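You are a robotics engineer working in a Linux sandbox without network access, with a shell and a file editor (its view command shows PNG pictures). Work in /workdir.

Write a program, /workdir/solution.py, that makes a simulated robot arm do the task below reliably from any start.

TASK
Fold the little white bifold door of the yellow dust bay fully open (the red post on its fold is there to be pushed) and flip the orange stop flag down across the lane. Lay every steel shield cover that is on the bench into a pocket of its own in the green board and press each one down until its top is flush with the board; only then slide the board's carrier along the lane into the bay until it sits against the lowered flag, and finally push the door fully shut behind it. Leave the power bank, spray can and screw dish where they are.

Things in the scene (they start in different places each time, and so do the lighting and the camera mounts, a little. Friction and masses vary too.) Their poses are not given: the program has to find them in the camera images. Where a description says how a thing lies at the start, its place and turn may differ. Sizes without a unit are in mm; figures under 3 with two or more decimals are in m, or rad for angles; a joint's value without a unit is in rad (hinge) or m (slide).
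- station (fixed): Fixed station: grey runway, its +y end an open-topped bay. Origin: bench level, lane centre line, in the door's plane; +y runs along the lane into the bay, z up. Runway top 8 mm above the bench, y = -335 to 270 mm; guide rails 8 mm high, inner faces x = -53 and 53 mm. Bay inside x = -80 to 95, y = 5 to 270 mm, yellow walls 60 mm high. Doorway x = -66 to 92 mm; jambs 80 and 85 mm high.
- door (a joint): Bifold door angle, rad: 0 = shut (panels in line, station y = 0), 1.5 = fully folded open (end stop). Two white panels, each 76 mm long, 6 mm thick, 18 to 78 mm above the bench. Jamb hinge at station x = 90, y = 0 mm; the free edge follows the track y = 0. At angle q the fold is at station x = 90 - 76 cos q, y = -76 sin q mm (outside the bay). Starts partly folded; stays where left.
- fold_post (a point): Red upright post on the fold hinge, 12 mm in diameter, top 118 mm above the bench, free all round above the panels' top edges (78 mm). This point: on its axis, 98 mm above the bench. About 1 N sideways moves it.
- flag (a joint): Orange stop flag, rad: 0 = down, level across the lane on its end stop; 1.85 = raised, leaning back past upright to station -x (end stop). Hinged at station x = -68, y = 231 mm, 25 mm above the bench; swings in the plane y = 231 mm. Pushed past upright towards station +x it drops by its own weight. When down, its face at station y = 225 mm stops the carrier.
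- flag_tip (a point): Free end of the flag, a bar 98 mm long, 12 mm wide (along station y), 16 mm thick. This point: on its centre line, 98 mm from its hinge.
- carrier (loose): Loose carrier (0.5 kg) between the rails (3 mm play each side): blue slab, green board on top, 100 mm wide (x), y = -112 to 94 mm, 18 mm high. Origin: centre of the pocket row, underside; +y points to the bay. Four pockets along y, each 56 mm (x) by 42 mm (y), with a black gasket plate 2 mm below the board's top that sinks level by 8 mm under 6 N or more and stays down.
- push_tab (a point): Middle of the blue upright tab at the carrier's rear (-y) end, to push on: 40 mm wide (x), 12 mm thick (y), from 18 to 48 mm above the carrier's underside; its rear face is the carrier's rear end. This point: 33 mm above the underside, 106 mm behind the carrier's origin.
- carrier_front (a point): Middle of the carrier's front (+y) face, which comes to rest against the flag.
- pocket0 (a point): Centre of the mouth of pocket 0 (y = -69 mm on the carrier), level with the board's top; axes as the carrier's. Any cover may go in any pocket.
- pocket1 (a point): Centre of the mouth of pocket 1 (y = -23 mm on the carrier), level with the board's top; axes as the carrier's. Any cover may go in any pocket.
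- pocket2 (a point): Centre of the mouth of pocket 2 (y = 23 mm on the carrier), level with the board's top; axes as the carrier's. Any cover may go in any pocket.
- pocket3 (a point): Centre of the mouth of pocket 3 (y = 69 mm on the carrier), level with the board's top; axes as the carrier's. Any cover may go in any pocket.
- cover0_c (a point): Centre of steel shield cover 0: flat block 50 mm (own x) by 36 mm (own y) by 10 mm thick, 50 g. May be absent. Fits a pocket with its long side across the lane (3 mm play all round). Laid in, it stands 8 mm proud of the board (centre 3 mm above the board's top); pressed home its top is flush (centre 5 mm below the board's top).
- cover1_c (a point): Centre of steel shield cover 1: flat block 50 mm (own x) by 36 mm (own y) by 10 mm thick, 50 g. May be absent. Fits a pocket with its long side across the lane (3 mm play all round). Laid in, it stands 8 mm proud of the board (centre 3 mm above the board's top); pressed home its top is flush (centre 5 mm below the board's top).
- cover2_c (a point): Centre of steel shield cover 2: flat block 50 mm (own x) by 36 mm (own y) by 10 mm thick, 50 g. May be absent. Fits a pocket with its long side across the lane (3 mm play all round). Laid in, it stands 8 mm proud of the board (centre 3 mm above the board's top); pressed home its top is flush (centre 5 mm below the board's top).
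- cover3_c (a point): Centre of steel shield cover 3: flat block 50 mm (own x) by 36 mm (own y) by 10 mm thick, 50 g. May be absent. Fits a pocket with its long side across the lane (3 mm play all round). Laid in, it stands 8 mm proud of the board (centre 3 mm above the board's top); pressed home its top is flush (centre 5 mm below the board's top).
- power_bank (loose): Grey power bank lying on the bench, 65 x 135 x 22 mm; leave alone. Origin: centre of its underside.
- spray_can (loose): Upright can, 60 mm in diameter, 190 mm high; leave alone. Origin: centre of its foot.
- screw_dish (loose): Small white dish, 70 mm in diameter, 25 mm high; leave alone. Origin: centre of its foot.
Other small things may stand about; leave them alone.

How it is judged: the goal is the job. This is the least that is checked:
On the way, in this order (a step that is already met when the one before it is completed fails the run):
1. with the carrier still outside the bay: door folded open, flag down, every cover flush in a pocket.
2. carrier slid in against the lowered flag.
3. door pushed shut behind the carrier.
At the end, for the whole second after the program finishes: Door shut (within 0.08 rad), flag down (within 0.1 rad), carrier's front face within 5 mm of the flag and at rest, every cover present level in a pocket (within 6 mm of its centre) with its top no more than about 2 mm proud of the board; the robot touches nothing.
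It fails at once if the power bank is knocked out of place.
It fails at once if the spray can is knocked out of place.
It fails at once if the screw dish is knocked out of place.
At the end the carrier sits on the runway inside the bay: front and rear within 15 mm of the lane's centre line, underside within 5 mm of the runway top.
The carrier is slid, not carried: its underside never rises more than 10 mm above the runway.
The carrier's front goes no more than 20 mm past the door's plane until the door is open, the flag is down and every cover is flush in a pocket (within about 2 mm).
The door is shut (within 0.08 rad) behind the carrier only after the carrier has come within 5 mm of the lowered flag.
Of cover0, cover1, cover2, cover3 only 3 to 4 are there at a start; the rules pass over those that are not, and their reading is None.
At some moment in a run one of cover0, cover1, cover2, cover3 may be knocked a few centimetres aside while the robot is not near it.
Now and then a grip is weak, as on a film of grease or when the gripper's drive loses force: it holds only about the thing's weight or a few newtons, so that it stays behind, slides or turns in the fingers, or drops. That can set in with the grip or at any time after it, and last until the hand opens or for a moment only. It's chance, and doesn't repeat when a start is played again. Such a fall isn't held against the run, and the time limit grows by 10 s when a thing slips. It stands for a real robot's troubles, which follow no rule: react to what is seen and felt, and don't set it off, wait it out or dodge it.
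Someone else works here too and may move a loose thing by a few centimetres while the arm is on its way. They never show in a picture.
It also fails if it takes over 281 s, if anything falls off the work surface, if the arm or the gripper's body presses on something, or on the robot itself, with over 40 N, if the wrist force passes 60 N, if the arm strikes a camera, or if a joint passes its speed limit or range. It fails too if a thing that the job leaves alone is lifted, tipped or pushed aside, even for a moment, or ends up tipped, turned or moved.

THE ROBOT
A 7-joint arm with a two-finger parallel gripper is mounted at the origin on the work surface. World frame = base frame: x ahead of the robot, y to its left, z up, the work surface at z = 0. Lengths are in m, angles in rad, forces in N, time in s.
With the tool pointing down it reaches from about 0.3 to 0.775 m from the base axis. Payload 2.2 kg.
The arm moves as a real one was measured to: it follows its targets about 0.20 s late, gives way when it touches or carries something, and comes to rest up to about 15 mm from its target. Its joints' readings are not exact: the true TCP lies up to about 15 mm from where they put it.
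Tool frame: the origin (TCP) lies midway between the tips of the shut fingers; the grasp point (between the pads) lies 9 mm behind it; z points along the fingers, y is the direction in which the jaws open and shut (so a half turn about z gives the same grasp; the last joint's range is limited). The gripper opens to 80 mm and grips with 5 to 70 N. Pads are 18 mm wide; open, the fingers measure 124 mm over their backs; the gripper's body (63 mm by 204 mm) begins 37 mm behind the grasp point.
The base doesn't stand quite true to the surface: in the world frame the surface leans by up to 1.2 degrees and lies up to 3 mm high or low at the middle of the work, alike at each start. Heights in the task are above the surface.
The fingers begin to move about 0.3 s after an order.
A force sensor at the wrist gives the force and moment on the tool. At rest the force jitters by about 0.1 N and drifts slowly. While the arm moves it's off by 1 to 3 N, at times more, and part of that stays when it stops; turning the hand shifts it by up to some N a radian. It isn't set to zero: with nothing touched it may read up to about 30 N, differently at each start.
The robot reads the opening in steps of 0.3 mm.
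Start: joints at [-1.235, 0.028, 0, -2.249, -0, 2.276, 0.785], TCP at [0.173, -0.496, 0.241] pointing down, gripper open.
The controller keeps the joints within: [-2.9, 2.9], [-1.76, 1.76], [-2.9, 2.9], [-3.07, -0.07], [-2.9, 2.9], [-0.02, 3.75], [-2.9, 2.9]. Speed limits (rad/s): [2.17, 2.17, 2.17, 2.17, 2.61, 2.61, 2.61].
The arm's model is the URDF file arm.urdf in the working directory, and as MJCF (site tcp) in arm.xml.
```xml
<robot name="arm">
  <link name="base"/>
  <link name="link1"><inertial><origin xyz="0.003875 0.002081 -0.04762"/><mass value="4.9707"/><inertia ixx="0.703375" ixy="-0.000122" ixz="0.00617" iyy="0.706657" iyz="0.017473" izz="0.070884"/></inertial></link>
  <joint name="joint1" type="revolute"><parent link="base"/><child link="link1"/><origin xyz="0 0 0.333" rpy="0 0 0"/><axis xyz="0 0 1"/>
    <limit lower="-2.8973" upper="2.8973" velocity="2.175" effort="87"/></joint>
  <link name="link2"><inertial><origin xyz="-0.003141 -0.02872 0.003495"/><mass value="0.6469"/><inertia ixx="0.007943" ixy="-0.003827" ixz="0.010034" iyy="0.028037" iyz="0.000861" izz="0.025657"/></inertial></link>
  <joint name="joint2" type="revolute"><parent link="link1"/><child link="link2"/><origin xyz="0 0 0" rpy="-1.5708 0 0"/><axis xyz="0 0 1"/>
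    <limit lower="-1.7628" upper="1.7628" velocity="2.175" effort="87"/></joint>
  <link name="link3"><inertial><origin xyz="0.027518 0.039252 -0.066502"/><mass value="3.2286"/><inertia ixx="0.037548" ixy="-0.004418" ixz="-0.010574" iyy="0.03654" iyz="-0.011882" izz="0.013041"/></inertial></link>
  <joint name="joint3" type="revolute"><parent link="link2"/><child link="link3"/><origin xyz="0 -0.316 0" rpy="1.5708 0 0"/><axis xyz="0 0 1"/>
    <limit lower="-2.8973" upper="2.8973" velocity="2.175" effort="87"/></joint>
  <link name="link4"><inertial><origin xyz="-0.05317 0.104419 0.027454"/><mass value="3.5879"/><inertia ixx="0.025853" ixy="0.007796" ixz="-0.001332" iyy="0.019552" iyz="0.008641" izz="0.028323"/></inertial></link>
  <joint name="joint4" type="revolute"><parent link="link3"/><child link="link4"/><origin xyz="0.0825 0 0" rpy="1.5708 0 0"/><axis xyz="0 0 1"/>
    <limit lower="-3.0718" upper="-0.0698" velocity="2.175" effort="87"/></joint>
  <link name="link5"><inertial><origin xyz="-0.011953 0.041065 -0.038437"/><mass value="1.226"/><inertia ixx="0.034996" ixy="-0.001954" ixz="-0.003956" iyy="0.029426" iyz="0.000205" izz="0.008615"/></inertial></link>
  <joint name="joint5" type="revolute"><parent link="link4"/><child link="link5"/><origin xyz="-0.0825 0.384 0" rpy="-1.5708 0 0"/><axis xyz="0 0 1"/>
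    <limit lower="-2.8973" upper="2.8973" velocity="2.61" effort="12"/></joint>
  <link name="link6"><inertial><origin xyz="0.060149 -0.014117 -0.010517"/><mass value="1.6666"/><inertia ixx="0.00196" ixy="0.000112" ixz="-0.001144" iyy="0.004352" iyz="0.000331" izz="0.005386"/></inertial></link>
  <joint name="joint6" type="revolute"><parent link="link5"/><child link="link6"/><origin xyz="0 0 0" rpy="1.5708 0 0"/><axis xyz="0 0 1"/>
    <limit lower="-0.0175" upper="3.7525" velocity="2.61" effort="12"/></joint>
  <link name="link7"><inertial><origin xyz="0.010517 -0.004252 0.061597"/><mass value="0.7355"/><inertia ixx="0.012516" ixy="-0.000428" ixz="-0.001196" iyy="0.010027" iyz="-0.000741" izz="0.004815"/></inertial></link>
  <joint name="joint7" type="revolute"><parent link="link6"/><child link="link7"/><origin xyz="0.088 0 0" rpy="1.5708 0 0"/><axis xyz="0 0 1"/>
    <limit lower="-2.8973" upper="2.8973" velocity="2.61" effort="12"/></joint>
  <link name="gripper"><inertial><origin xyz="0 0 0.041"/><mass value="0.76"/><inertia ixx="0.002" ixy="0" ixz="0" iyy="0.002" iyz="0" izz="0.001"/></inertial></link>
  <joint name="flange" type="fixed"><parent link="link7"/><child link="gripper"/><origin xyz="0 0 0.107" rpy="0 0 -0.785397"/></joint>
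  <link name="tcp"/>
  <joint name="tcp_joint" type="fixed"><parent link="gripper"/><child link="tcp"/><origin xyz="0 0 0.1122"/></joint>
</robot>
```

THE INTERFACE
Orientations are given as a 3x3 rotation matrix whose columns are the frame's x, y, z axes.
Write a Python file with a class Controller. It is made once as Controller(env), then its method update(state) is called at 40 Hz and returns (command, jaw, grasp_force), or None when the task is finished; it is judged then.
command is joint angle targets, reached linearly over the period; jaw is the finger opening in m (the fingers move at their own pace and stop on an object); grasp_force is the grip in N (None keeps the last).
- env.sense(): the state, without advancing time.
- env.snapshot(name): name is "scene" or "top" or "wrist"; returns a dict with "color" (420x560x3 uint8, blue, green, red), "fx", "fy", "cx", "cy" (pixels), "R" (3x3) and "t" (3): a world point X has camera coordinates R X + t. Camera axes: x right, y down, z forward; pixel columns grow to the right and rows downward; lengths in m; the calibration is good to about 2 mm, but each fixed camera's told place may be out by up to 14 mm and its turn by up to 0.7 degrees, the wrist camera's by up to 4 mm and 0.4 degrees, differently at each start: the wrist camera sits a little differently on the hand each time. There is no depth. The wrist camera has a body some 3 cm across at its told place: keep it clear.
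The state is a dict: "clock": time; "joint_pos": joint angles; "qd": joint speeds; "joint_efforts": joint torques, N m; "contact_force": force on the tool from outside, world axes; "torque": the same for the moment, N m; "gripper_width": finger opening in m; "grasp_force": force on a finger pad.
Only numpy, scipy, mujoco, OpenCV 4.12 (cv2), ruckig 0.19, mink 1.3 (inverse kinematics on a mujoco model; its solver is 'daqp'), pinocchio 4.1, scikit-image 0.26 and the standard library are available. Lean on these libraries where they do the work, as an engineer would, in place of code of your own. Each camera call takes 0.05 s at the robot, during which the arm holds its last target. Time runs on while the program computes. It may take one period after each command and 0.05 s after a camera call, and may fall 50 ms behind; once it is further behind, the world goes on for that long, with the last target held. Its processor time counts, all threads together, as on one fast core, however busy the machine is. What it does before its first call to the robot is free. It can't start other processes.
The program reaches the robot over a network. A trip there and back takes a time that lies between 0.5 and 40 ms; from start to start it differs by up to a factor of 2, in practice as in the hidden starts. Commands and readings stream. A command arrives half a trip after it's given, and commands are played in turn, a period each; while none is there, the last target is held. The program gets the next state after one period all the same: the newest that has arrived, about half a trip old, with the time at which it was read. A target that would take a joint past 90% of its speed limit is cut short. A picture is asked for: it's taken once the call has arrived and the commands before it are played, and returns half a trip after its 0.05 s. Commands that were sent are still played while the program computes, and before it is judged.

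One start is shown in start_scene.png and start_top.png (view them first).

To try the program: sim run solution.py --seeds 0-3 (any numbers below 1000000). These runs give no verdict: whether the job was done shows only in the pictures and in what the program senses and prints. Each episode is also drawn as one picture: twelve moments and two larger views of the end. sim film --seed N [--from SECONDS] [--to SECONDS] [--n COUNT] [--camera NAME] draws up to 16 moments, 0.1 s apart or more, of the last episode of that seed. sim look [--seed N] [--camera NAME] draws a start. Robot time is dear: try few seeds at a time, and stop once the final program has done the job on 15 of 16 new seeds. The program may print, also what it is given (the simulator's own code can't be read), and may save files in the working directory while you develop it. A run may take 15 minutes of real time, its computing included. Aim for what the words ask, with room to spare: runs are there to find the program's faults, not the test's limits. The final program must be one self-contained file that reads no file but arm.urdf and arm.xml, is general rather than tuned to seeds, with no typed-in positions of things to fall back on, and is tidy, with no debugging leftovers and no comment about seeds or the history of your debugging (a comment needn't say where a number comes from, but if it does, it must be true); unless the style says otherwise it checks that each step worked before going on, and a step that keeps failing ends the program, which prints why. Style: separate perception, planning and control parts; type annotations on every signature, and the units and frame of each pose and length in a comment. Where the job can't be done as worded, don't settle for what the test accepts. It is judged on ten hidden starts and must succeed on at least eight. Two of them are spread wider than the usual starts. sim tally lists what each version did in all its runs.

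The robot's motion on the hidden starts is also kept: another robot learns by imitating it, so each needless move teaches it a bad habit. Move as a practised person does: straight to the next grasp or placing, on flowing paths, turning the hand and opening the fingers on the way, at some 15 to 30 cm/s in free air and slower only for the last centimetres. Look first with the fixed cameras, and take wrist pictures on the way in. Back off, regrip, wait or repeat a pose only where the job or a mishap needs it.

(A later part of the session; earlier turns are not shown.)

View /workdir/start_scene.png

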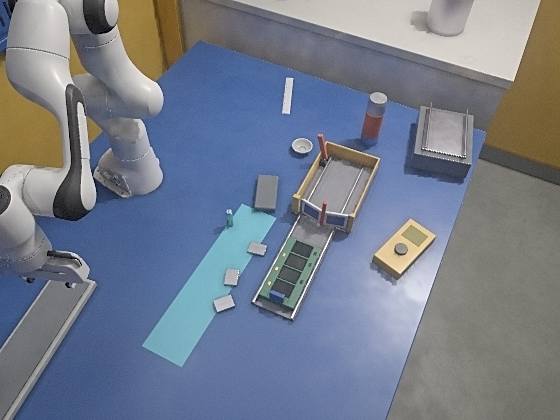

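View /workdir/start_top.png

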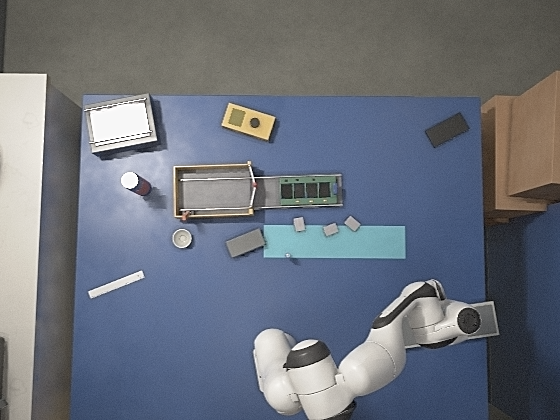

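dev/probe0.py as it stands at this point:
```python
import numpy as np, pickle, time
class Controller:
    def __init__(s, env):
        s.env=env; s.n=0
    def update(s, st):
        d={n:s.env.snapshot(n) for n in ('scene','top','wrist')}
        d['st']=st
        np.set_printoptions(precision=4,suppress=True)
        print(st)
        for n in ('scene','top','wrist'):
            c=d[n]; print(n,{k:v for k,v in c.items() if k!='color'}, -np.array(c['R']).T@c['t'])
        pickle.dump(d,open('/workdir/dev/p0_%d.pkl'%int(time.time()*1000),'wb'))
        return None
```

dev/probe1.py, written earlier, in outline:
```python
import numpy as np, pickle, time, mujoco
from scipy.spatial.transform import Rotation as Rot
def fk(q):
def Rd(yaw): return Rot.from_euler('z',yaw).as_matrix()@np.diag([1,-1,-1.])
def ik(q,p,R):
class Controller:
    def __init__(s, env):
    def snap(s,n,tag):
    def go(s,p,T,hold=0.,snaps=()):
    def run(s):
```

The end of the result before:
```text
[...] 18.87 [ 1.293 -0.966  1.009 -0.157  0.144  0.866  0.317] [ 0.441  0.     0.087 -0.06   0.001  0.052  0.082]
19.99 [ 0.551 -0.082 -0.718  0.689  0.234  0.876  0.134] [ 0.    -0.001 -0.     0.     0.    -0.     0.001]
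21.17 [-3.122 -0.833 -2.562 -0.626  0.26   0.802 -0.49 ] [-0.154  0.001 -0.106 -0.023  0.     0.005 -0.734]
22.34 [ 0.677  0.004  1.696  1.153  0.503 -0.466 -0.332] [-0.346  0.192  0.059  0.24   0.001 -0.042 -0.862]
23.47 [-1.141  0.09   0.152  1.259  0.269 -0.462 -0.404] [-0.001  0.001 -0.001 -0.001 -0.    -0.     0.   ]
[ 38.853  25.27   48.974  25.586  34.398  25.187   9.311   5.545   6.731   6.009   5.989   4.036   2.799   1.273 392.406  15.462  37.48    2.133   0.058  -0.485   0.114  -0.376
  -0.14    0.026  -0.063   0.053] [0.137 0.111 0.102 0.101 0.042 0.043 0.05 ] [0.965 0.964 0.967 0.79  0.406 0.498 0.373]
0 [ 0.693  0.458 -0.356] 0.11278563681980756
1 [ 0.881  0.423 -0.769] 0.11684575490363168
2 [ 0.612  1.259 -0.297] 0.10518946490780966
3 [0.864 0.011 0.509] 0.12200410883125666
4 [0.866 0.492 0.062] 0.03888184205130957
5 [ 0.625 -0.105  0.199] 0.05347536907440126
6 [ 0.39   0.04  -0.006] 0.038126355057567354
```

```bash
cd /workdir; cat > dev/a3.py <<'E'
import pickle,glob,numpy as np,cv2
log,pics=pickle.load(open(sorted(glob.glob('dev/p1_*'))[-1],'rb'))
W=[c['color'] for _,n,c,_,_ in pics if n=='wrist']
def z(im,x,y,w=140,h=105,f=4): return cv2.resize(im[y:y+h,x:x+w],None,fx=f,fy=f,interpolation=cv2.INTER_NEAREST)
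r=[z(W[0],30,300),z(W[0],320,300),z(W[7],165,300),z(W[4],215,150),z(W[4],415,95),z(W[5],370,90),z(W[6],200,245),z(W[9],270,110),z(W[9],100,200)]
cv2.imwrite('dev/m.png',np.vstack([np.hstack(r[i:i+3]) for i in range(0,9,3)]))
E
python dev/a3.py
```

View /workdir/dev/m.png

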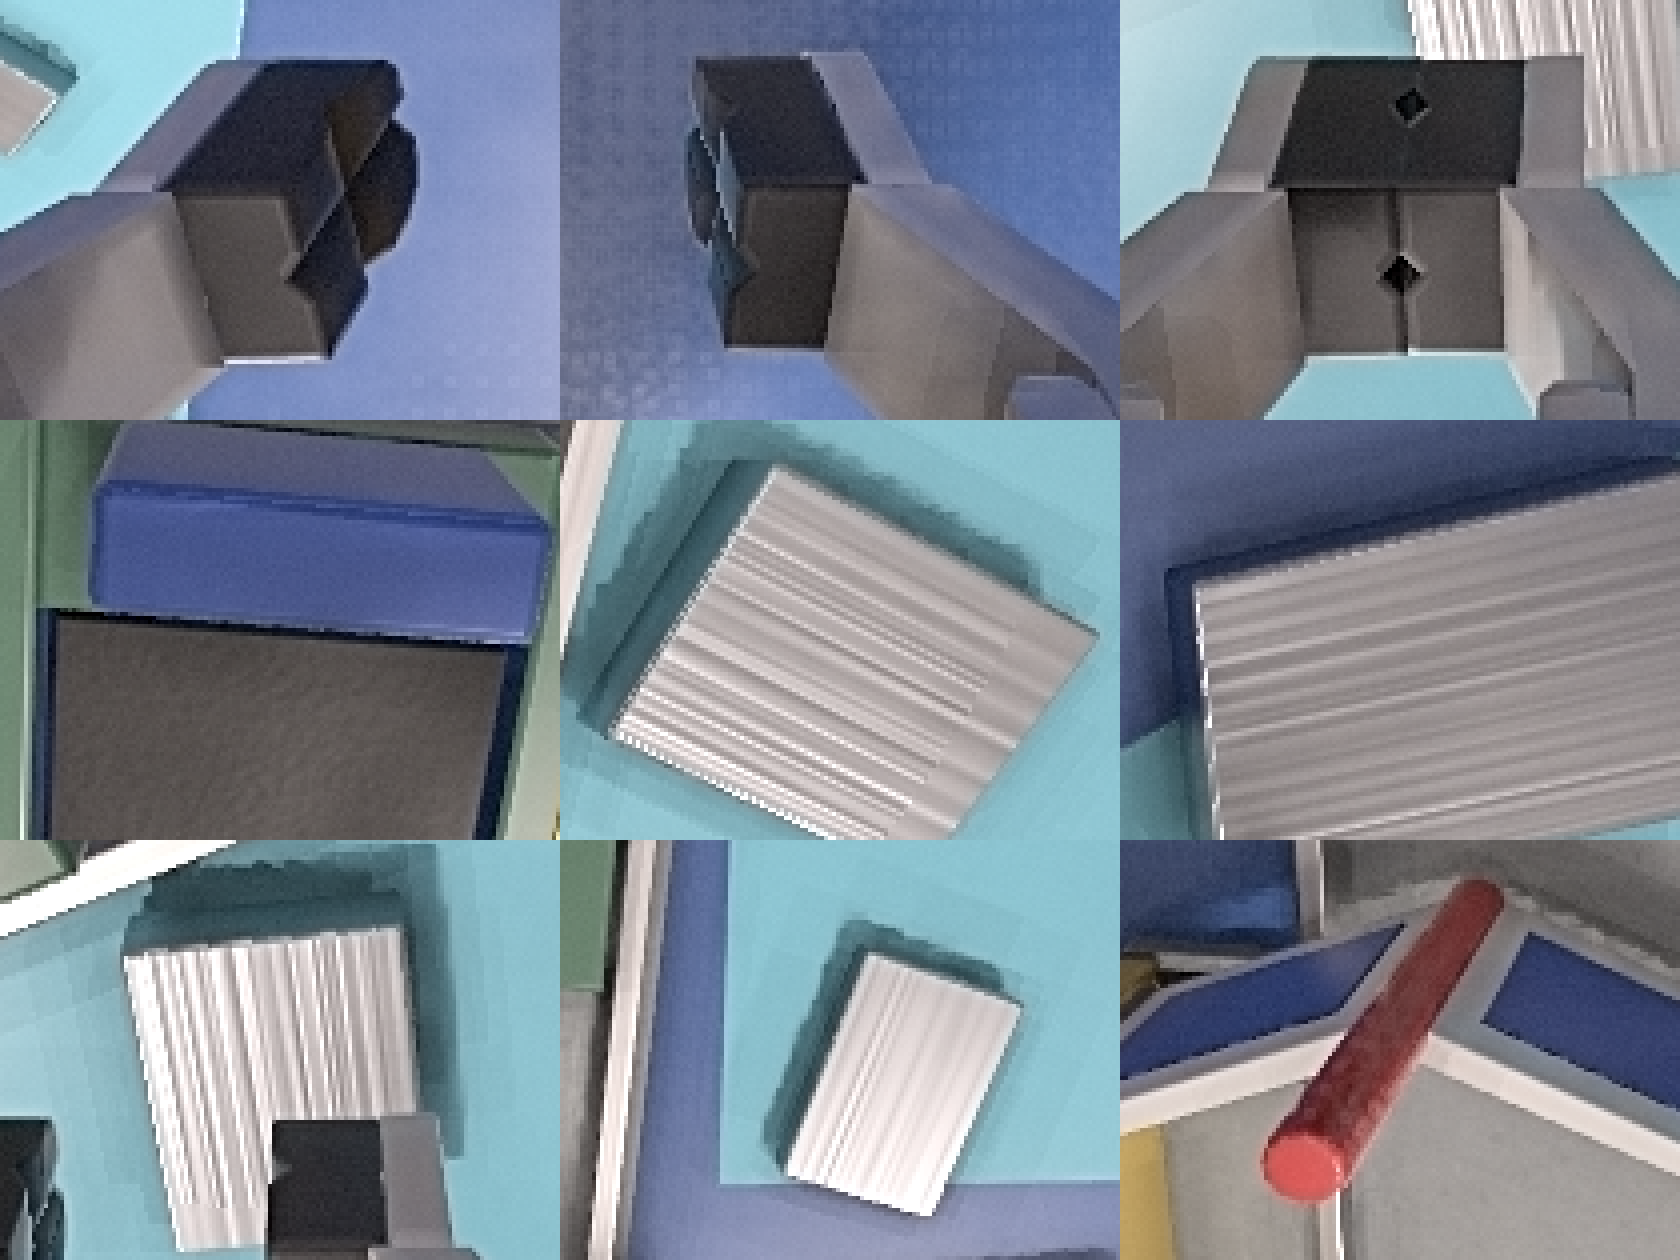

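```bash
cd /workdir; rm dev/p0_*; mkdir -p dev/starts; cat > dev/probe0.py <<'E'
import numpy as np, pickle, time
class Controller:
    def __init__(s, env): s.env=env
    def update(s, st):
        d={}; ts=[st['clock']]
        for n in ('scene','top','wrist'):
            d[n]=s.env.snapshot(n); ts.append(s.env.sense()['clock'])
        d['st']=st; name='/workdir/dev/starts/%d.pkl'%time.time_ns()
        pickle.dump(d,open(name,'wb')); print(name,np.round(ts,3))
        return None
E
sim run dev/probe0.py --seeds 0-19 > dev/o.txt; grep -A3 '^seed' dev/o.txt | head -12
python - <<'E'
import re,os,pickle,numpy as np,sys
sys.path.insert(0,'dev')
from probe1 import fk
np.set_printoptions(precision=4,suppress=True,linewidth=180)
t=open('dev/o.txt').read()
for s,f,ts in re.findall(r'seed (\d+): ran.*?(/workdir/dev/starts/\d+.pkl) (\[.*?\])',t,re.S):
    os.rename(f,f'dev/starts/s{s}.pkl'); d=pickle.load(open(f'dev/starts/s{s}.pkl','rb')); c=d['wrist']; p,R,_=fk(d['st']['joint_pos'])
    print(s,ts,R.T@(-c['R'].T@c['t']-p),(R.T@c['R'].T)[:,2],round(c['fx'],1),round(c['cx'],1),round(c['cy'],1),round(d['top']['fx']),-d['top']['R'].T@d['top']['t'])
E
```

View /workdir/pics/film_2_0.png

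```text
seed 0: ran (1.46 s)
  peaks (forces smoothed over 0.04 s; joint_speed as a share of its limit): {'wrist_N': 0.06, 'joint_speed': 0.0}
  printed:
    /workdir/dev/starts/1799215439559015677.pkl [0.    0.05  0.1   0.158]
seed 1: ran (1.45 s)
  peaks (forces smoothed over 0.04 s; joint_speed as a share of its limit): {'wrist_N': 0.06, 'joint_speed': 0.0}
  printed:
    /workdir/dev/starts/1799215441516398409.pkl [0.   0.05 0.1  0.15]
seed 2: ran (1.45 s)
  peaks (forces smoothed over 0.04 s; joint_speed as a share of its limit): {'wrist_N': 0.06, 'joint_speed': 0.0}
  printed:
    /workdir/dev/starts/1799215441459889498.pkl [0.   0.05 0.1  0.15]
0 [0.    0.05  0.1   0.158] [ 0.0794  0.0183 -0.0922] [-0.3646 -0.0001  0.9312] 312.5 283.5 210.4 528 [ 0.3164 -0.0215  1.9403]
1 [0.   0.05 0.1  0.15] [ 0.0794  0.0183 -0.0922] [-0.3646 -0.0001  0.9312] 312.5 283.5 210.4 528 [ 0.289  -0.0082  1.9553]
2 [0.   0.05 0.1  0.15] [ 0.0794  0.0183 -0.0922] [-0.3646 -0.0001  0.9312] 312.5 283.5 210.4 528 [0.3075 0.0047 1.9698]
3 [0.   0.05 0.1  0.15] [ 0.0794  0.0183 -0.0922] [-0.3646 -0.0001  0.9312] 312.5 283.5 210.4 528 [ 0.3196 -0.0116  1.9687]
4 [0.   0.05 0.1  0.15] [ 0.0794  0.0183 -0.0922] [-0.3646 -0.0001  0.9312] 312.5 283.5 210.4 528 [ 0.2917 -0.0225  1.955 ]
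5 [0.   0.05 0.1  0.15] [ 0.0795  0.0183 -0.0922] [-0.3646 -0.0001  0.9312] 312.5 283.5 210.4 528 [0.3031 0.0012 1.9454]
6 [0.   0.05 0.1  0.15] [ 0.0794  0.0183 -0.0922] [-0.3646 -0.0001  0.9312] 312.5 283.5 210.4 528 [ 0.3268 -0.0229  1.953 ]
7 [0.   0.05 0.1  0.15] [ 0.0794  0.0183 -0.0922] [-0.3645 -0.0001  0.9312] 312.5 283.5 210.4 528 [ 0.2838 -0.0216  1.9412]
8 [0.   0.05 0.1  0.15] [ 0.0794  0.0183 -0.0922] [-0.3646 -0.0001  0.9312] 312.5 283.5 210.4 528 [ 0.325  -0.0062  1.9579]
9 [0.   0.05 0.1  0.15] [ 0.0794  0.0183 -0.0922] [-0.3646 -0.0001  0.9312] 312.5 283.5 210.4 528 [ 0.3087 -0.0072  1.9639]
10 [0.   0.05 0.1  0.15] [ 0.0794  0.0183 -0.0922] [-0.3646 -0.0001  0.9312] 312.5 283.5 210.4 528 [ 0.3306 -0.0255  1.9669]
11 [0.   0.05 0.1  0.15] [ 0.0794  0.0183 -0.0922] [-0.3646 -0.0001  0.9312] 312.5 283.5 210.4 528 [ 0.2958 -0.0193  1.969 ]
12 [0.   0.05 0.1  0.15] [ 0.0794  0.0183 -0.0922] [-0.3646 -0.0001  0.9312] 312.5 283.5 210.4 528 [ 0.3086 -0.0031  1.9492]
13 [0.   0.05 0.1  0.15] [ 0.0794  0.0183 -0.0922] [-0.3646 -0.0001  0.9312] 312.5 283.5 210.4 528 [ 0.3274 -0.0111  1.9684]
14 [0.   0.05 0.1  0.15] [ 0.0794  0.0183 -0.0922] [-0.3646 -0.0001  0.9312] 312.5 283.5 210.4 528 [ 0.3232 -0.0042  1.9569]
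15 [0.   0.05 0.1  0.15] [ 0.0794  0.0183 -0.0922] [-0.3646 -0.0001  0.9312] 312.5 283.5 210.4 528 [ 0.305  -0.0081  1.9666]
16 [0.   0.05 0.1  0.15] [ 0.0794  0.0183 -0.0922] [-0.3646 -0.0001  0.9312] 312.5 283.5 210.4 528 [ 0.2983 -0.0337  1.9616]
17 [0.   0.05 0.1  0.15] [ 0.0794  0.0183 -0.0922] [-0.3646 -0.0001  0.9312] 312.5 283.5 210.4 528 [0.3266 0.0041 1.9473]
18 [0.   0.05 0.1  0.15] [ 0.0795  0.0183 -0.0922] [-0.3646 -0.0001  0.9312] 312.5 283.5 210.4 528 [ 0.3161 -0.0289  1.954 ]
19 [0.   0.05 0.1  0.15] [ 0.0795  0.0183 -0.0922] [-0.3646 -0.0001  0.9312] 312.5 283.5 210.4 528 [ 0.3307 -0.0139  1.9538]
```

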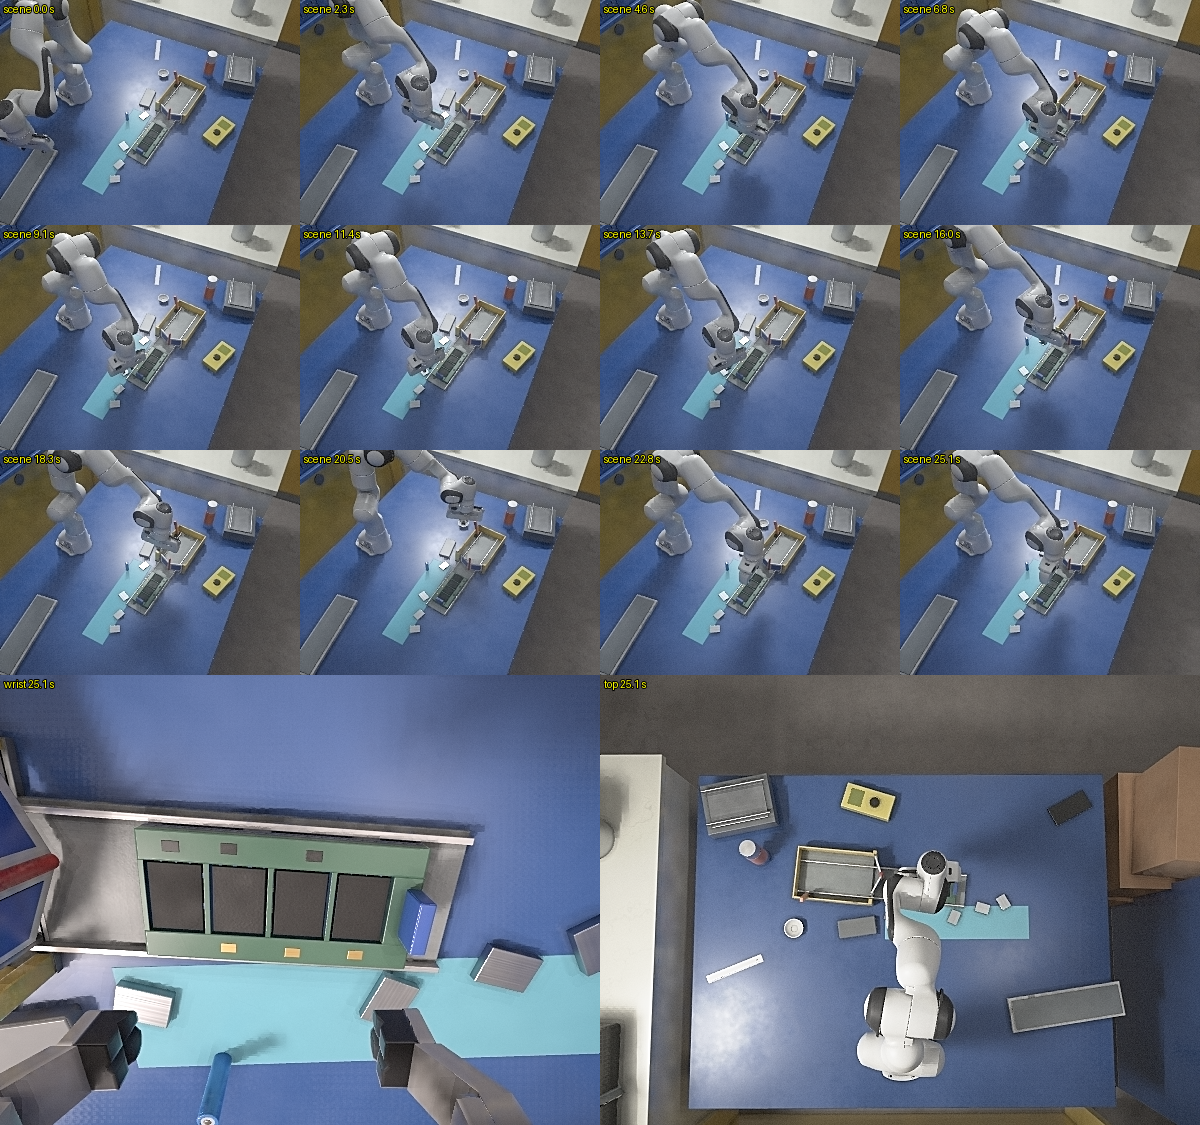

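```bash
cd /workdir; python - <<'E'
import pickle,numpy as np,cv2
D=[pickle.load(open(f'dev/starts/s{s}.pkl','rb')) for s in range(20)]
r=[np.hstack([d['wrist']['color'][295:405,40:140],d['wrist']['color'][295:405,325:425]]) for d in D]
A=cv2.resize(np.vstack([np.hstack(r[i:i+5]) for i in range(0,20,5)]),None,fx=1.8,fy=1.8,interpolation=cv2.INTER_CUBIC)
r=[cv2.resize(d['scene']['color'][110:400,130:400],(360,387),interpolation=cv2.INTER_CUBIC) for d in D]
B=np.vstack([np.hstack(r[i:i+5]) for i in range(0,20,5)])
cv2.imwrite('dev/m0.png',A);cv2.imwrite('dev/m1.png',B)
E
```

View /workdir/dev/m0.png

View /workdir/dev/m1.png

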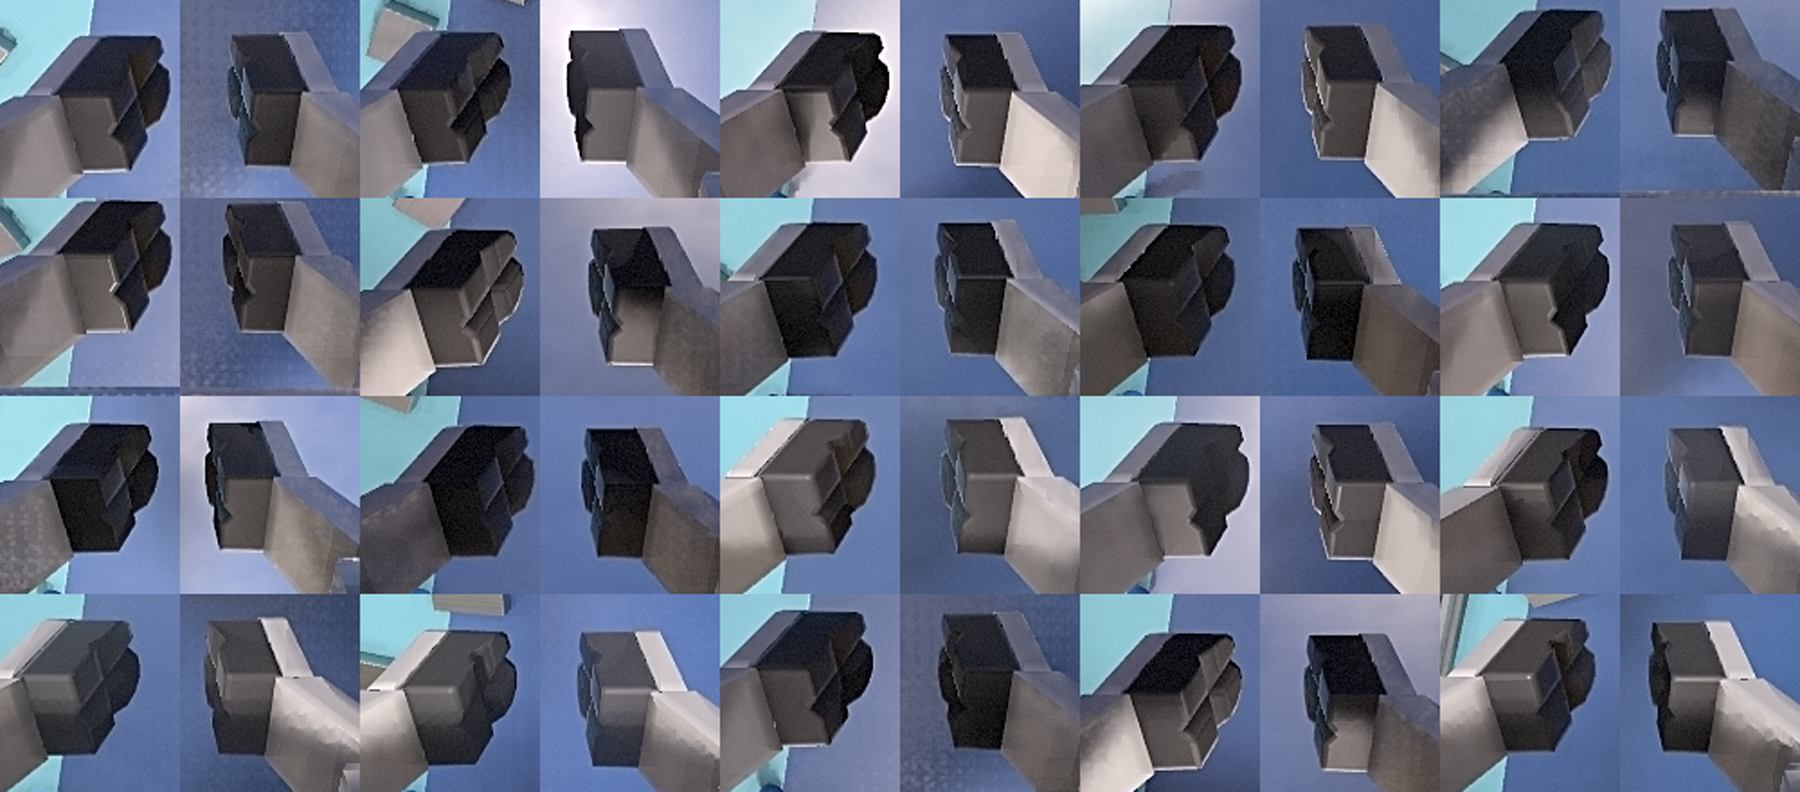

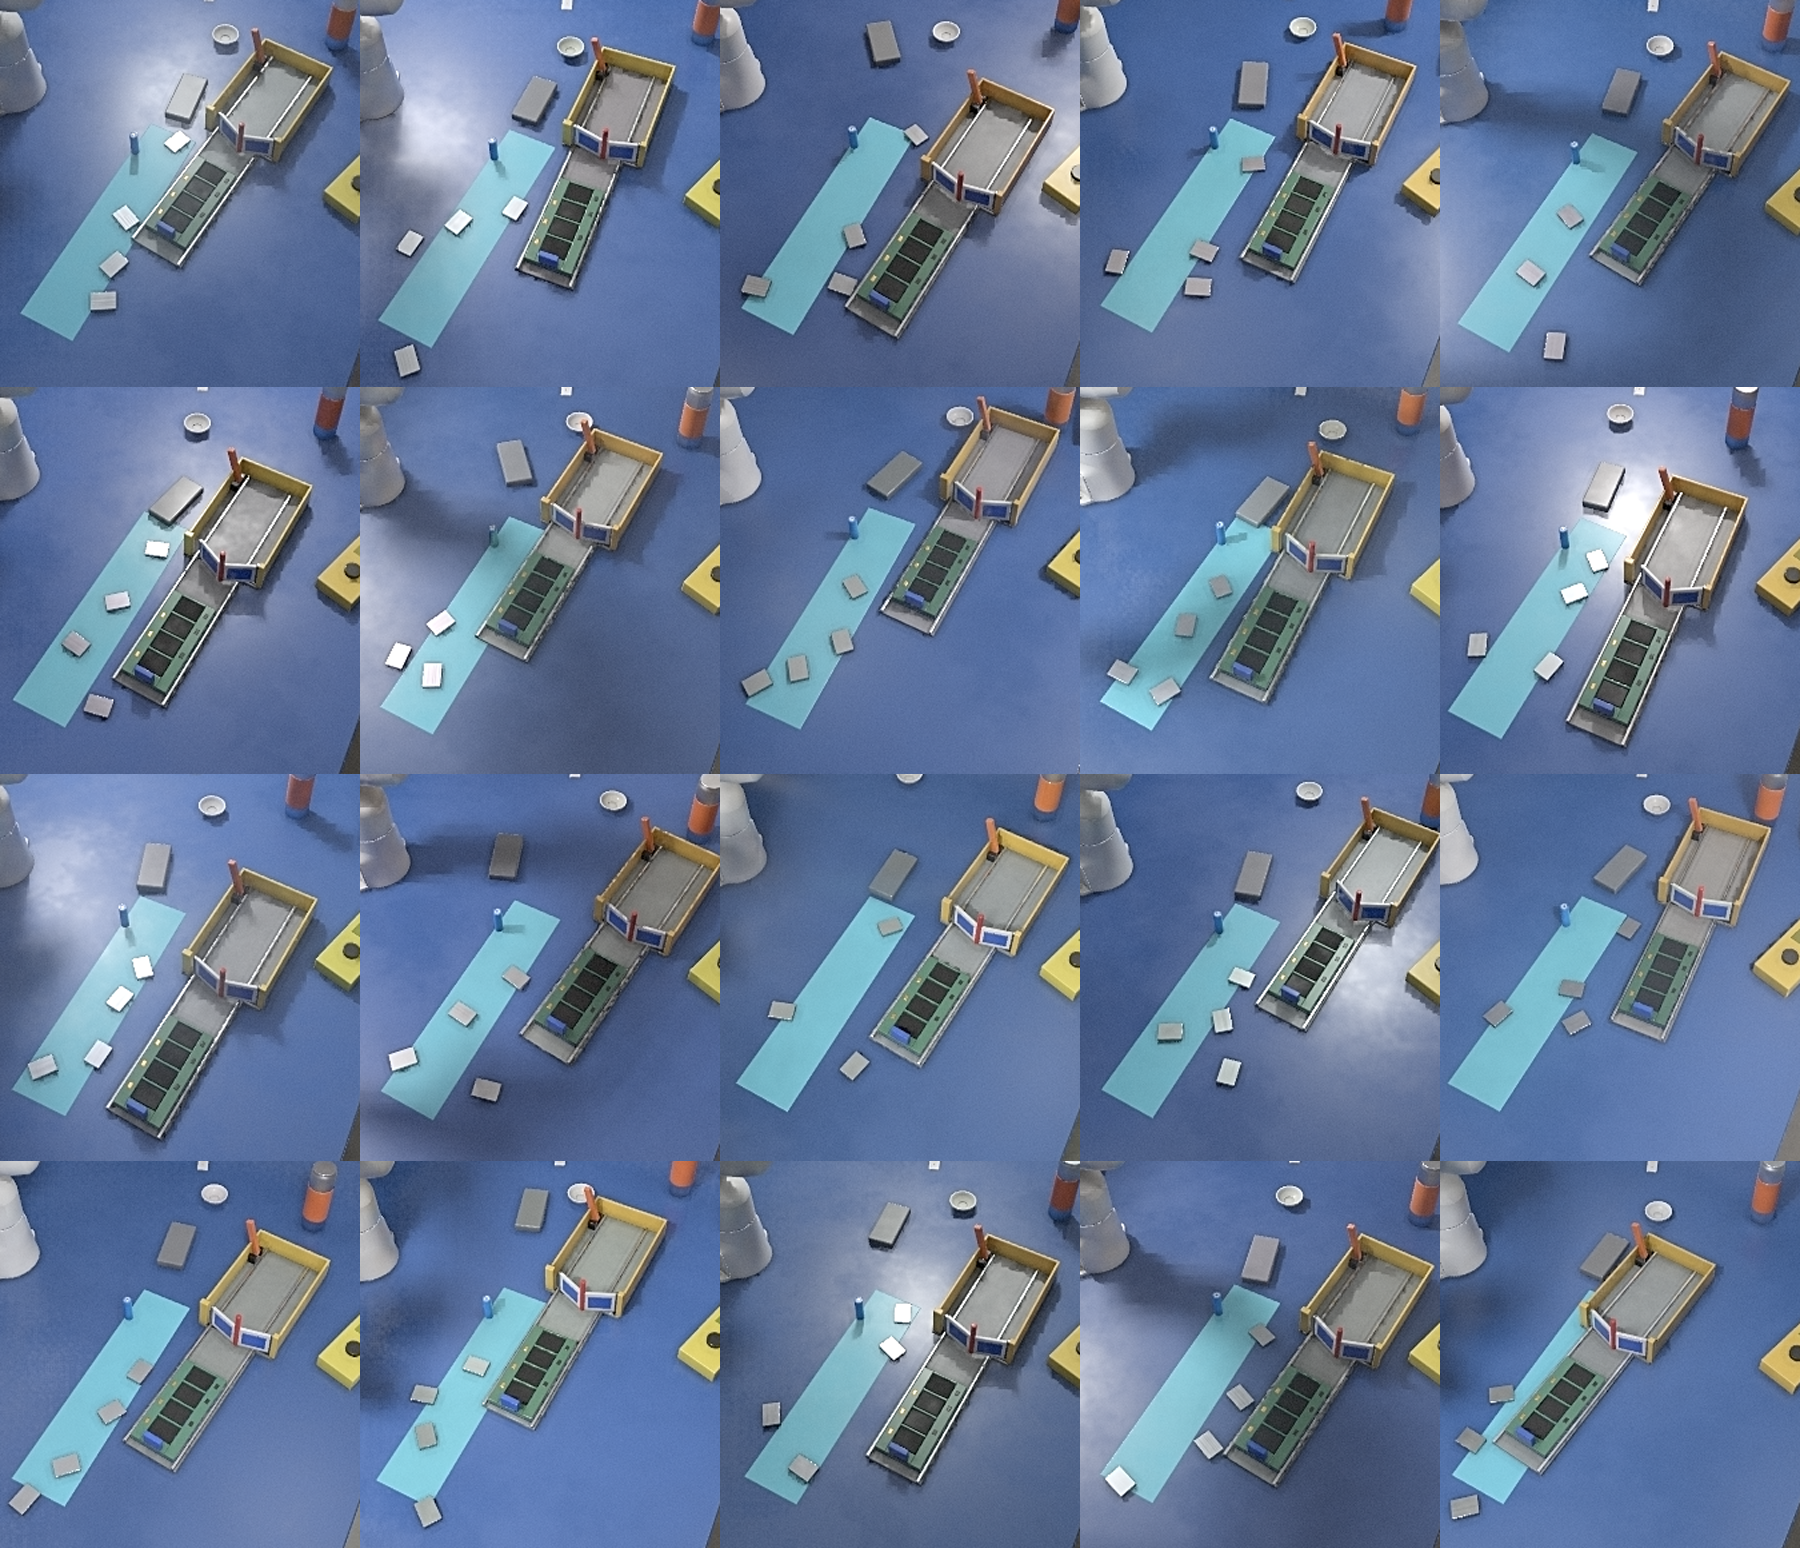

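```bash
cd /workdir; cat > dev/plant.py <<'E'
import numpy as np,mujoco
KQ=np.array([40,30,50,25,35,25,10.]);DQ=np.array([4,6,5,5,3,2,1.]);KX=np.array([400]*3+[15.]*3);DX=np.array([37]*3+[2.]*3)
class Plant:
    def __init__(s,q,fr=(.69,.88,.61,.86,.87,.62,.39),bias=(-.36,-.77,-.3,.51,.06,.2,0),visc=(.4,.4,.8,.1,.4,0,0),delay=.02,filt=.02):
        s.m=m=mujoco.MjModel.from_xml_path('/workdir/arm.xml'); m.opt.timestep=.0025; m.opt.gravity[:]=0; m.dof_frictionloss[:]=fr; m.dof_damping[:]=visc
        m.dof_solimp[:,:2]=.9999; m.dof_solref[:,0]=.005
        s.d=mujoco.MjData(m); s.d.qpos[:]=q; s.bias=np.array(bias); s.T=[-1.,0.]; s.U=[q.copy(),q.copy()]; s.delay=delay; s.filt=filt; s.u=q.copy(); s.b=m.body('gripper').id; s.ext=None; s.F=np.zeros(3)
    def send(s,t,u):
        t=max(t,s.T[-1]); s.T+=[t+1e-9,t+.025]; s.U+=[s.U[-1],u.copy()]; s.T=s.T[-30:]; s.U=s.U[-30:]
    def run(s,t):
        m,d=s.m,s.d; J=np.zeros((6,7)); U=np.array(s.U)
        while d.time<t-1e-6:
            mujoco.mj_step1(m,d); mujoco.mj_jac(m,d,J[:3],J[3:],d.xpos[s.b].copy(),s.b)
            u=np.array([np.interp(d.time-s.delay,s.T,U[:,j]) for j in range(7)]); s.u+=(u-s.u)*min(1,.0025/max(s.filt,1e-6))
            e=s.u-d.qpos; d.qfrc_applied[:]=KQ*e-DQ*d.qvel+J.T@(KX*(J@e)-DX*(J@d.qvel))-s.bias+d.qfrc_bias
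            if s.ext:
                mujoco.mj_jacSite(m,d,J[:3],J[3:],0); s.F=s.ext(d.site_xpos[0],J[:3]@d.qvel); d.qfrc_applied[:]+=J[:3].T@s.F
            mujoco.mj_step2(m,d)
if __name__=='__main__':
    import pickle,glob
    log,_=pickle.load(open(sorted(glob.glob('dev/p1_*'))[-1],'rb'))
    for dl,f in [(0,0),(.015,0),(.03,0),(.045,0),(0,.015),(0,.03),(0,.045),(.015,.015),(.015,.03)]:
        p=Plant(log[0][0]['joint_pos'],delay=dl,filt=f); E=[]
        for st,u,_ in log: p.run(st['clock']); E.append(p.d.qpos-st['joint_pos']); p.send(st['clock'],u)
        print(dl,f,(np.array(E).std(0)*1000).round(1))
E
python dev/plant.py
```

```text
0 0 [17.5 10.8  3.8  8.   2.1  7.9 41.4]
0.015 0 [14.4  9.   3.3  6.7  2.1  6.5 33.7]
0.03 0 [11.3  7.3  2.9  5.4  2.   5.1 26.1]
0.045 0 [ 8.3  5.6  2.5  4.1  2.   3.8 18.5]
0 0.015 [14.9  9.3  3.4  6.9  2.1  6.7 35. ]
0 0.03 [11.8  7.5  2.9  5.5  2.1  5.4 27.3]
0 0.045 [ 8.7  5.8  2.5  4.2  2.2  4.  19.7]
0.015 0.015 [11.8  7.6  2.9  5.6  2.1  5.4 27.4]
0.015 0.03 [ 8.8  5.8  2.6  4.3  2.1  4.  19.7]
```

```bash
cd /workdir; cat > dev/a4.py <<'E'
import sys; sys.path.insert(0,'dev')
from plant import *
import pickle,glob
from scipy.optimize import least_squares
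np.set_printoptions(precision=3,suppress=True,linewidth=180)
import plant
log,_=pickle.load(open(sorted(glob.glob('dev/p1_*'))[-1],'rb'))
def err(dl,f,ds=1):
    plant.DQ=np.array([4,6,5,5,3,2,1.])*ds
    p=Plant(log[0][0]['joint_pos'],delay=dl,filt=f); E=[]
    for st,u,_ in log: p.run(st['clock']); E.append(p.d.qpos-st['joint_pos']); p.send(st['clock'],u)
    return (np.array(E).std(0)*1000).round(1)
for a in [(.06,0),(.07,0),(.08,0),(.09,0),(0,.06),(0,.08),(.04,.04),(.02,.06),(.06,.02),(.045,0,1.3),(0,.045,1.3),(.03,0,1.5)]: print(a,err(*a))
E
python dev/a4.py
```

```text
(0.06, 0) [ 5.3  4.   2.3  3.   2.   2.4 11. ]
(0.07, 0) [3.5 3.1 2.2 2.4 2.  1.6 6.1]
(0.08, 0) [2.  2.5 2.2 2.1 2.1 0.9 2.5]
(0.09, 0) [2.2 2.4 2.3 2.2 2.1 1.  5.2]
(0, 0.06) [ 5.7  4.   2.3  3.   2.3  2.6 12.1]
(0, 0.08) [1.7 2.  2.3 1.7 2.5 1.2 3. ]
(0.04, 0.04) [2.  2.4 2.2 2.  2.2 1.  2.6]
(0.02, 0.06) [1.8 2.2 2.2 1.9 2.3 1.  2.5]
(0.06, 0.02) [2.2 2.6 2.2 2.2 2.1 1.1 2.9]
(0.045, 0, 1.3) [ 4.8  2.4  0.8  1.5  0.6  2.  11.5]
(0, 0.045, 1.3) [ 5.4  2.7  0.9  1.7  0.7  2.2 12.8]
(0.03, 0, 1.5) [ 5.8  2.7  1.4  2.1  1.   2.2 14.6]
```

```bash
cd /workdir; cat > dev/a4.py <<'E'
import sys; sys.path.insert(0,'dev')
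from plant import *
import pickle,glob
from scipy.optimize import least_squares
from multiprocessing import Pool
np.set_printoptions(precision=3,suppress=True,linewidth=180)
import plant
log,_=pickle.load(open(sorted(glob.glob('dev/p1_*'))[-1],'rb'))
def err(x):
    plant.DQ=x[2:9]; plant.DX=np.repeat(x[9:11],3)
    p=Plant(log[0][0]['joint_pos'],delay=x[0],filt=x[1],fr=x[11:18],bias=x[18:25],visc=np.zeros(7)); E=[]
    for st,u,_ in log: p.run(st['clock']); E.append(p.d.qpos-st['joint_pos']); p.send(st['clock'],u)
    return np.array(E).ravel()*1000
x=np.r_[.03,.03,5.5,7,6.5,6,4,2.7,1.3,37,2,.69,.88,.61,.86,.87,.62,.39,-.36,-.77,-.3,.51,.06,.2,0]
h=np.r_[.003,.003,[.1]*7,1,.1,[.02]*14]
with Pool(4) as P:
  for it in range(4):
    R=P.map(err,[x]+[x+h*e for e in np.eye(25)]); J=np.array([r-R[0] for r in R[1:]]).T
    print(R[0].reshape(-1,7).std(0)); x=x-h*np.linalg.solve(J.T@J+.3*np.eye(25),J.T@R[0]); x[1]=max(x[1],.003); print(x)
E
time python dev/a4.py
```

```text
[2.466 2.732 0.665 1.76  0.554 1.136 5.224]
[ 0.063  0.005  5.759  7.585  6.665  5.943  3.652  2.608  1.342 37.506  1.975  0.697  0.998  0.632  0.851  0.898  0.607  0.393  0.068 -0.931 -0.003  0.6    0.039  0.263 -0.059]
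[0.537 0.547 0.386 0.726 0.082 0.626 0.99 ]
[ 0.073  0.003  5.674  7.536  6.554  5.861  3.507  2.548  1.318 36.529  1.941  0.695  1.     0.632  0.854  0.899  0.607  0.394  0.095 -0.941  0.023  0.608  0.034  0.266 -0.062]
[1.345 0.85  0.508 0.965 0.116 0.805 2.839]
[ 0.073  0.003  5.677  7.537  6.54   5.863  3.452  2.549  1.318 36.561  1.942  0.694  1.     0.633  0.854  0.901  0.607  0.394  0.096 -0.941  0.025  0.608  0.033  0.266 -0.062]
[1.435 0.895 0.521 0.994 0.118 0.834 3.068]
[ 0.073  0.003  5.678  7.538  6.54   5.864  3.436  2.55   1.318 36.57   1.942  0.694  1.     0.633  0.854  0.902  0.607  0.394  0.097 -0.941  0.025  0.608  0.033  0.266 -0.062]

real	0m15.676s
user	0m52.819s
sys	0m0.178s
```

```bash
cd /workdir; python - <<'E'
import pickle,numpy as np,cv2,glob
log,pics=pickle.load(open(sorted(glob.glob('dev/p1_*'))[-1],'rb'))
W=[c['color'] for _,n,c,_,_ in pics if n=='wrist']
D=[pickle.load(open(f'dev/starts/s{s}.pkl','rb')) for s in range(20)]
def ch(im):
    b,g,r=cv2.split(im.astype(np.float32)); s=(r+g+b)/3+20
    green=(g-np.maximum(r,b))/s; yellow=np.minimum(g-b,2*(g-b)-(r-g))/s; red=((r-g)-(g-b))/s; steel=r-.6*b
    return [im]+[cv2.cvtColor(np.clip(x,0,255).astype(np.uint8),cv2.COLOR_GRAY2BGR) for x in (green*600+40,yellow*400+40,red*250+40,steel*1.5+60)]
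up=lambda im:cv2.resize(im,(560,420),interpolation=cv2.INTER_CUBIC)
rows=[ch(x) for x in (W[3],W[9],W[10],up(D[2]['top']['color'][130:310,160:400]),up(D[9]['scene']['color'][120:360,120:440]))]
cv2.imwrite('dev/m.png',cv2.resize(np.vstack([np.hstack(r) for r in rows]),None,fx=.7,fy=.7,interpolation=cv2.INTER_AREA))
E
```

View /workdir/dev/m.png

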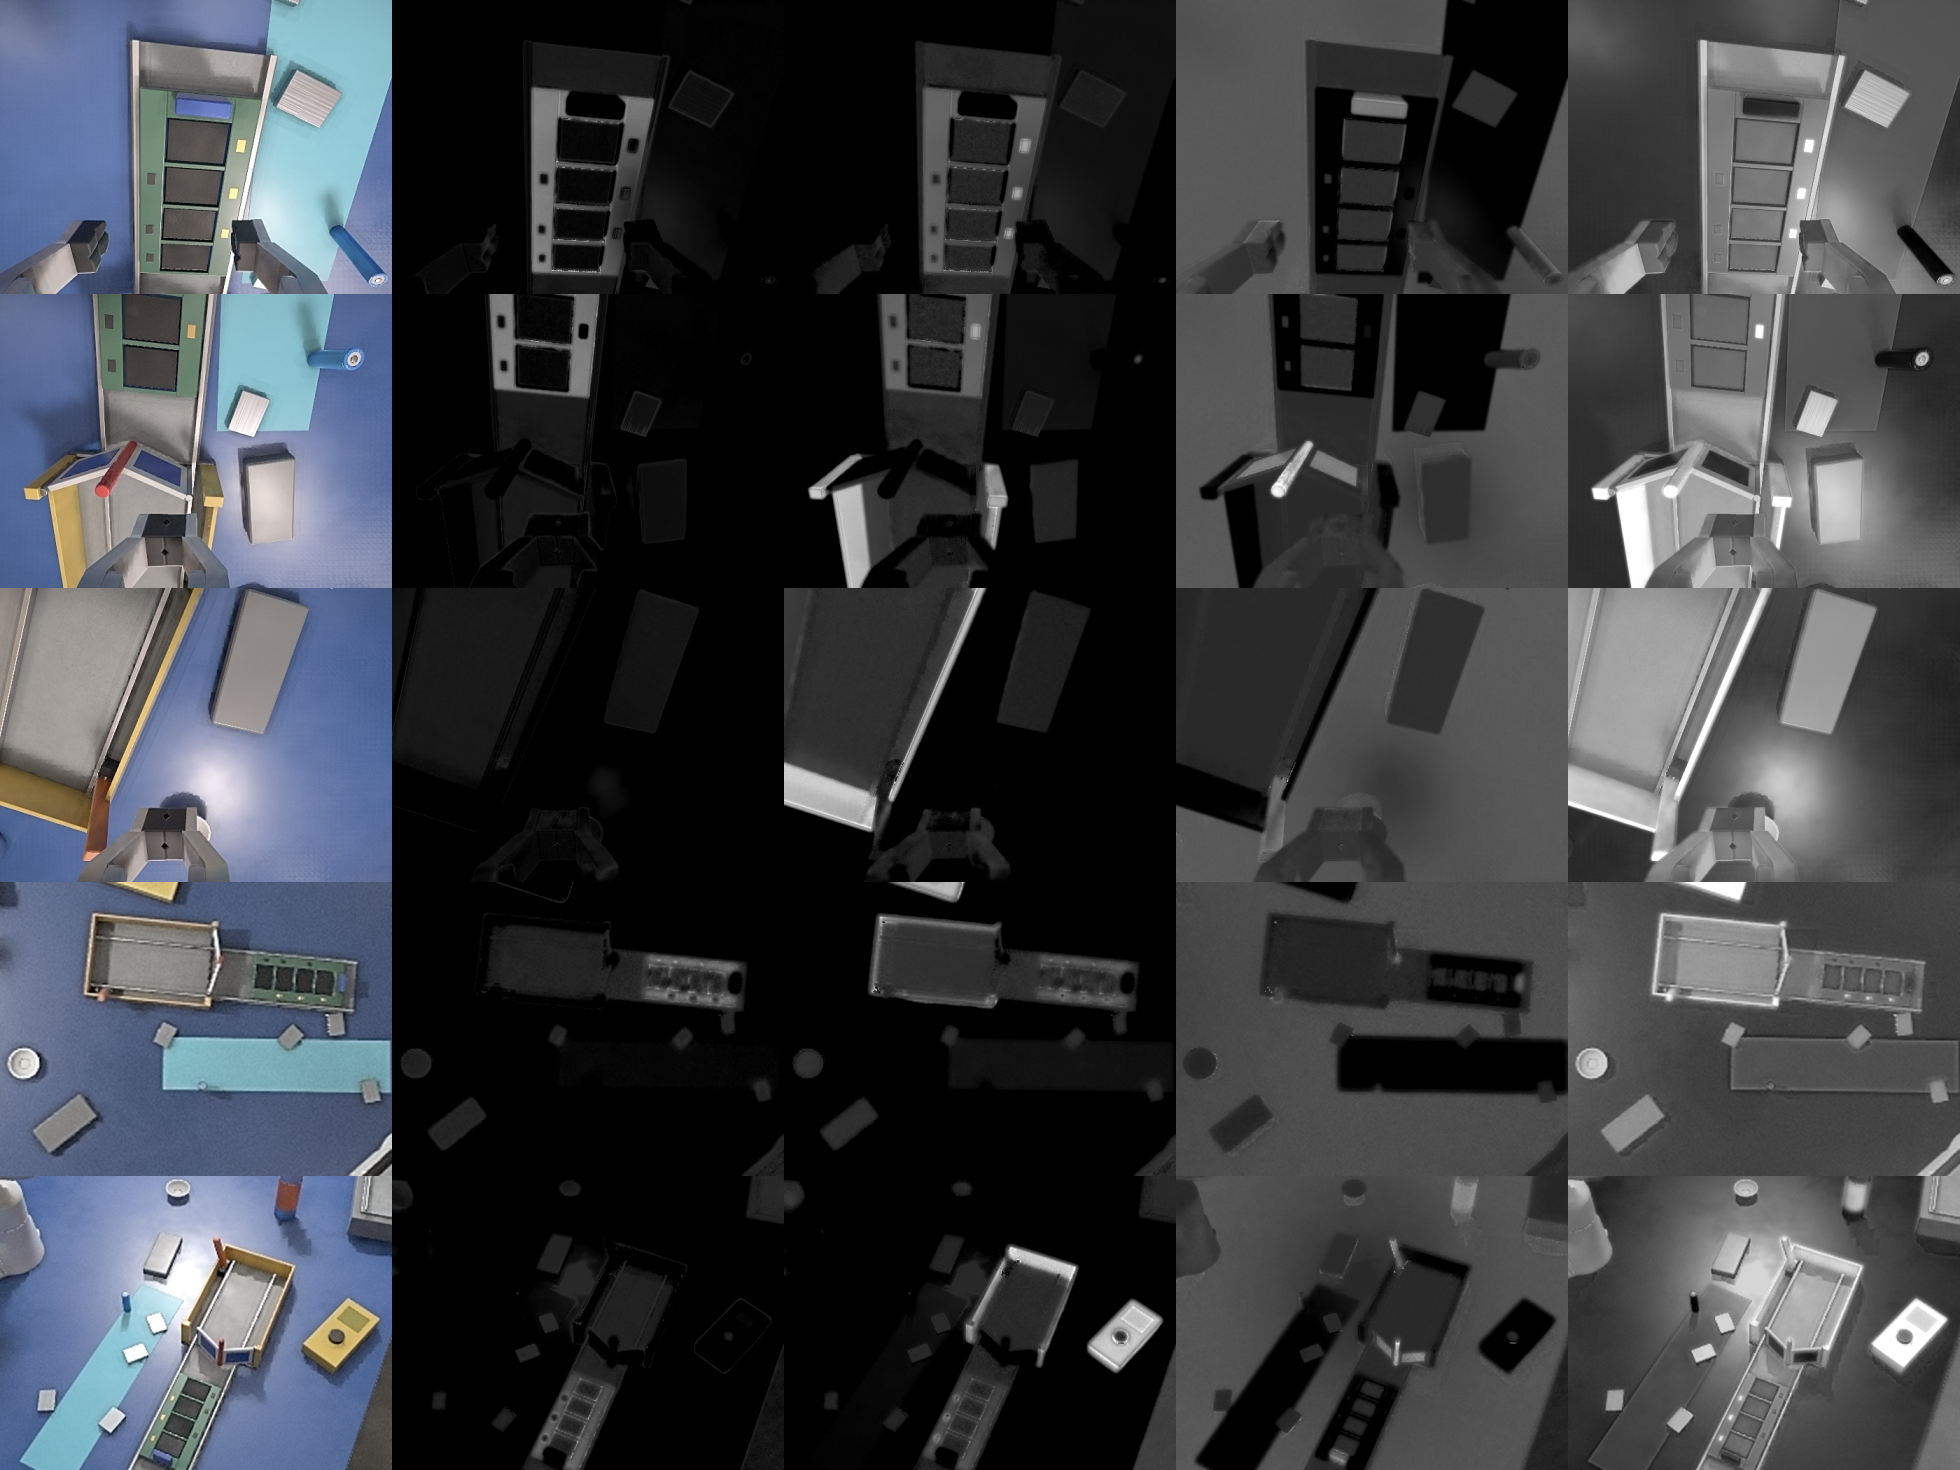

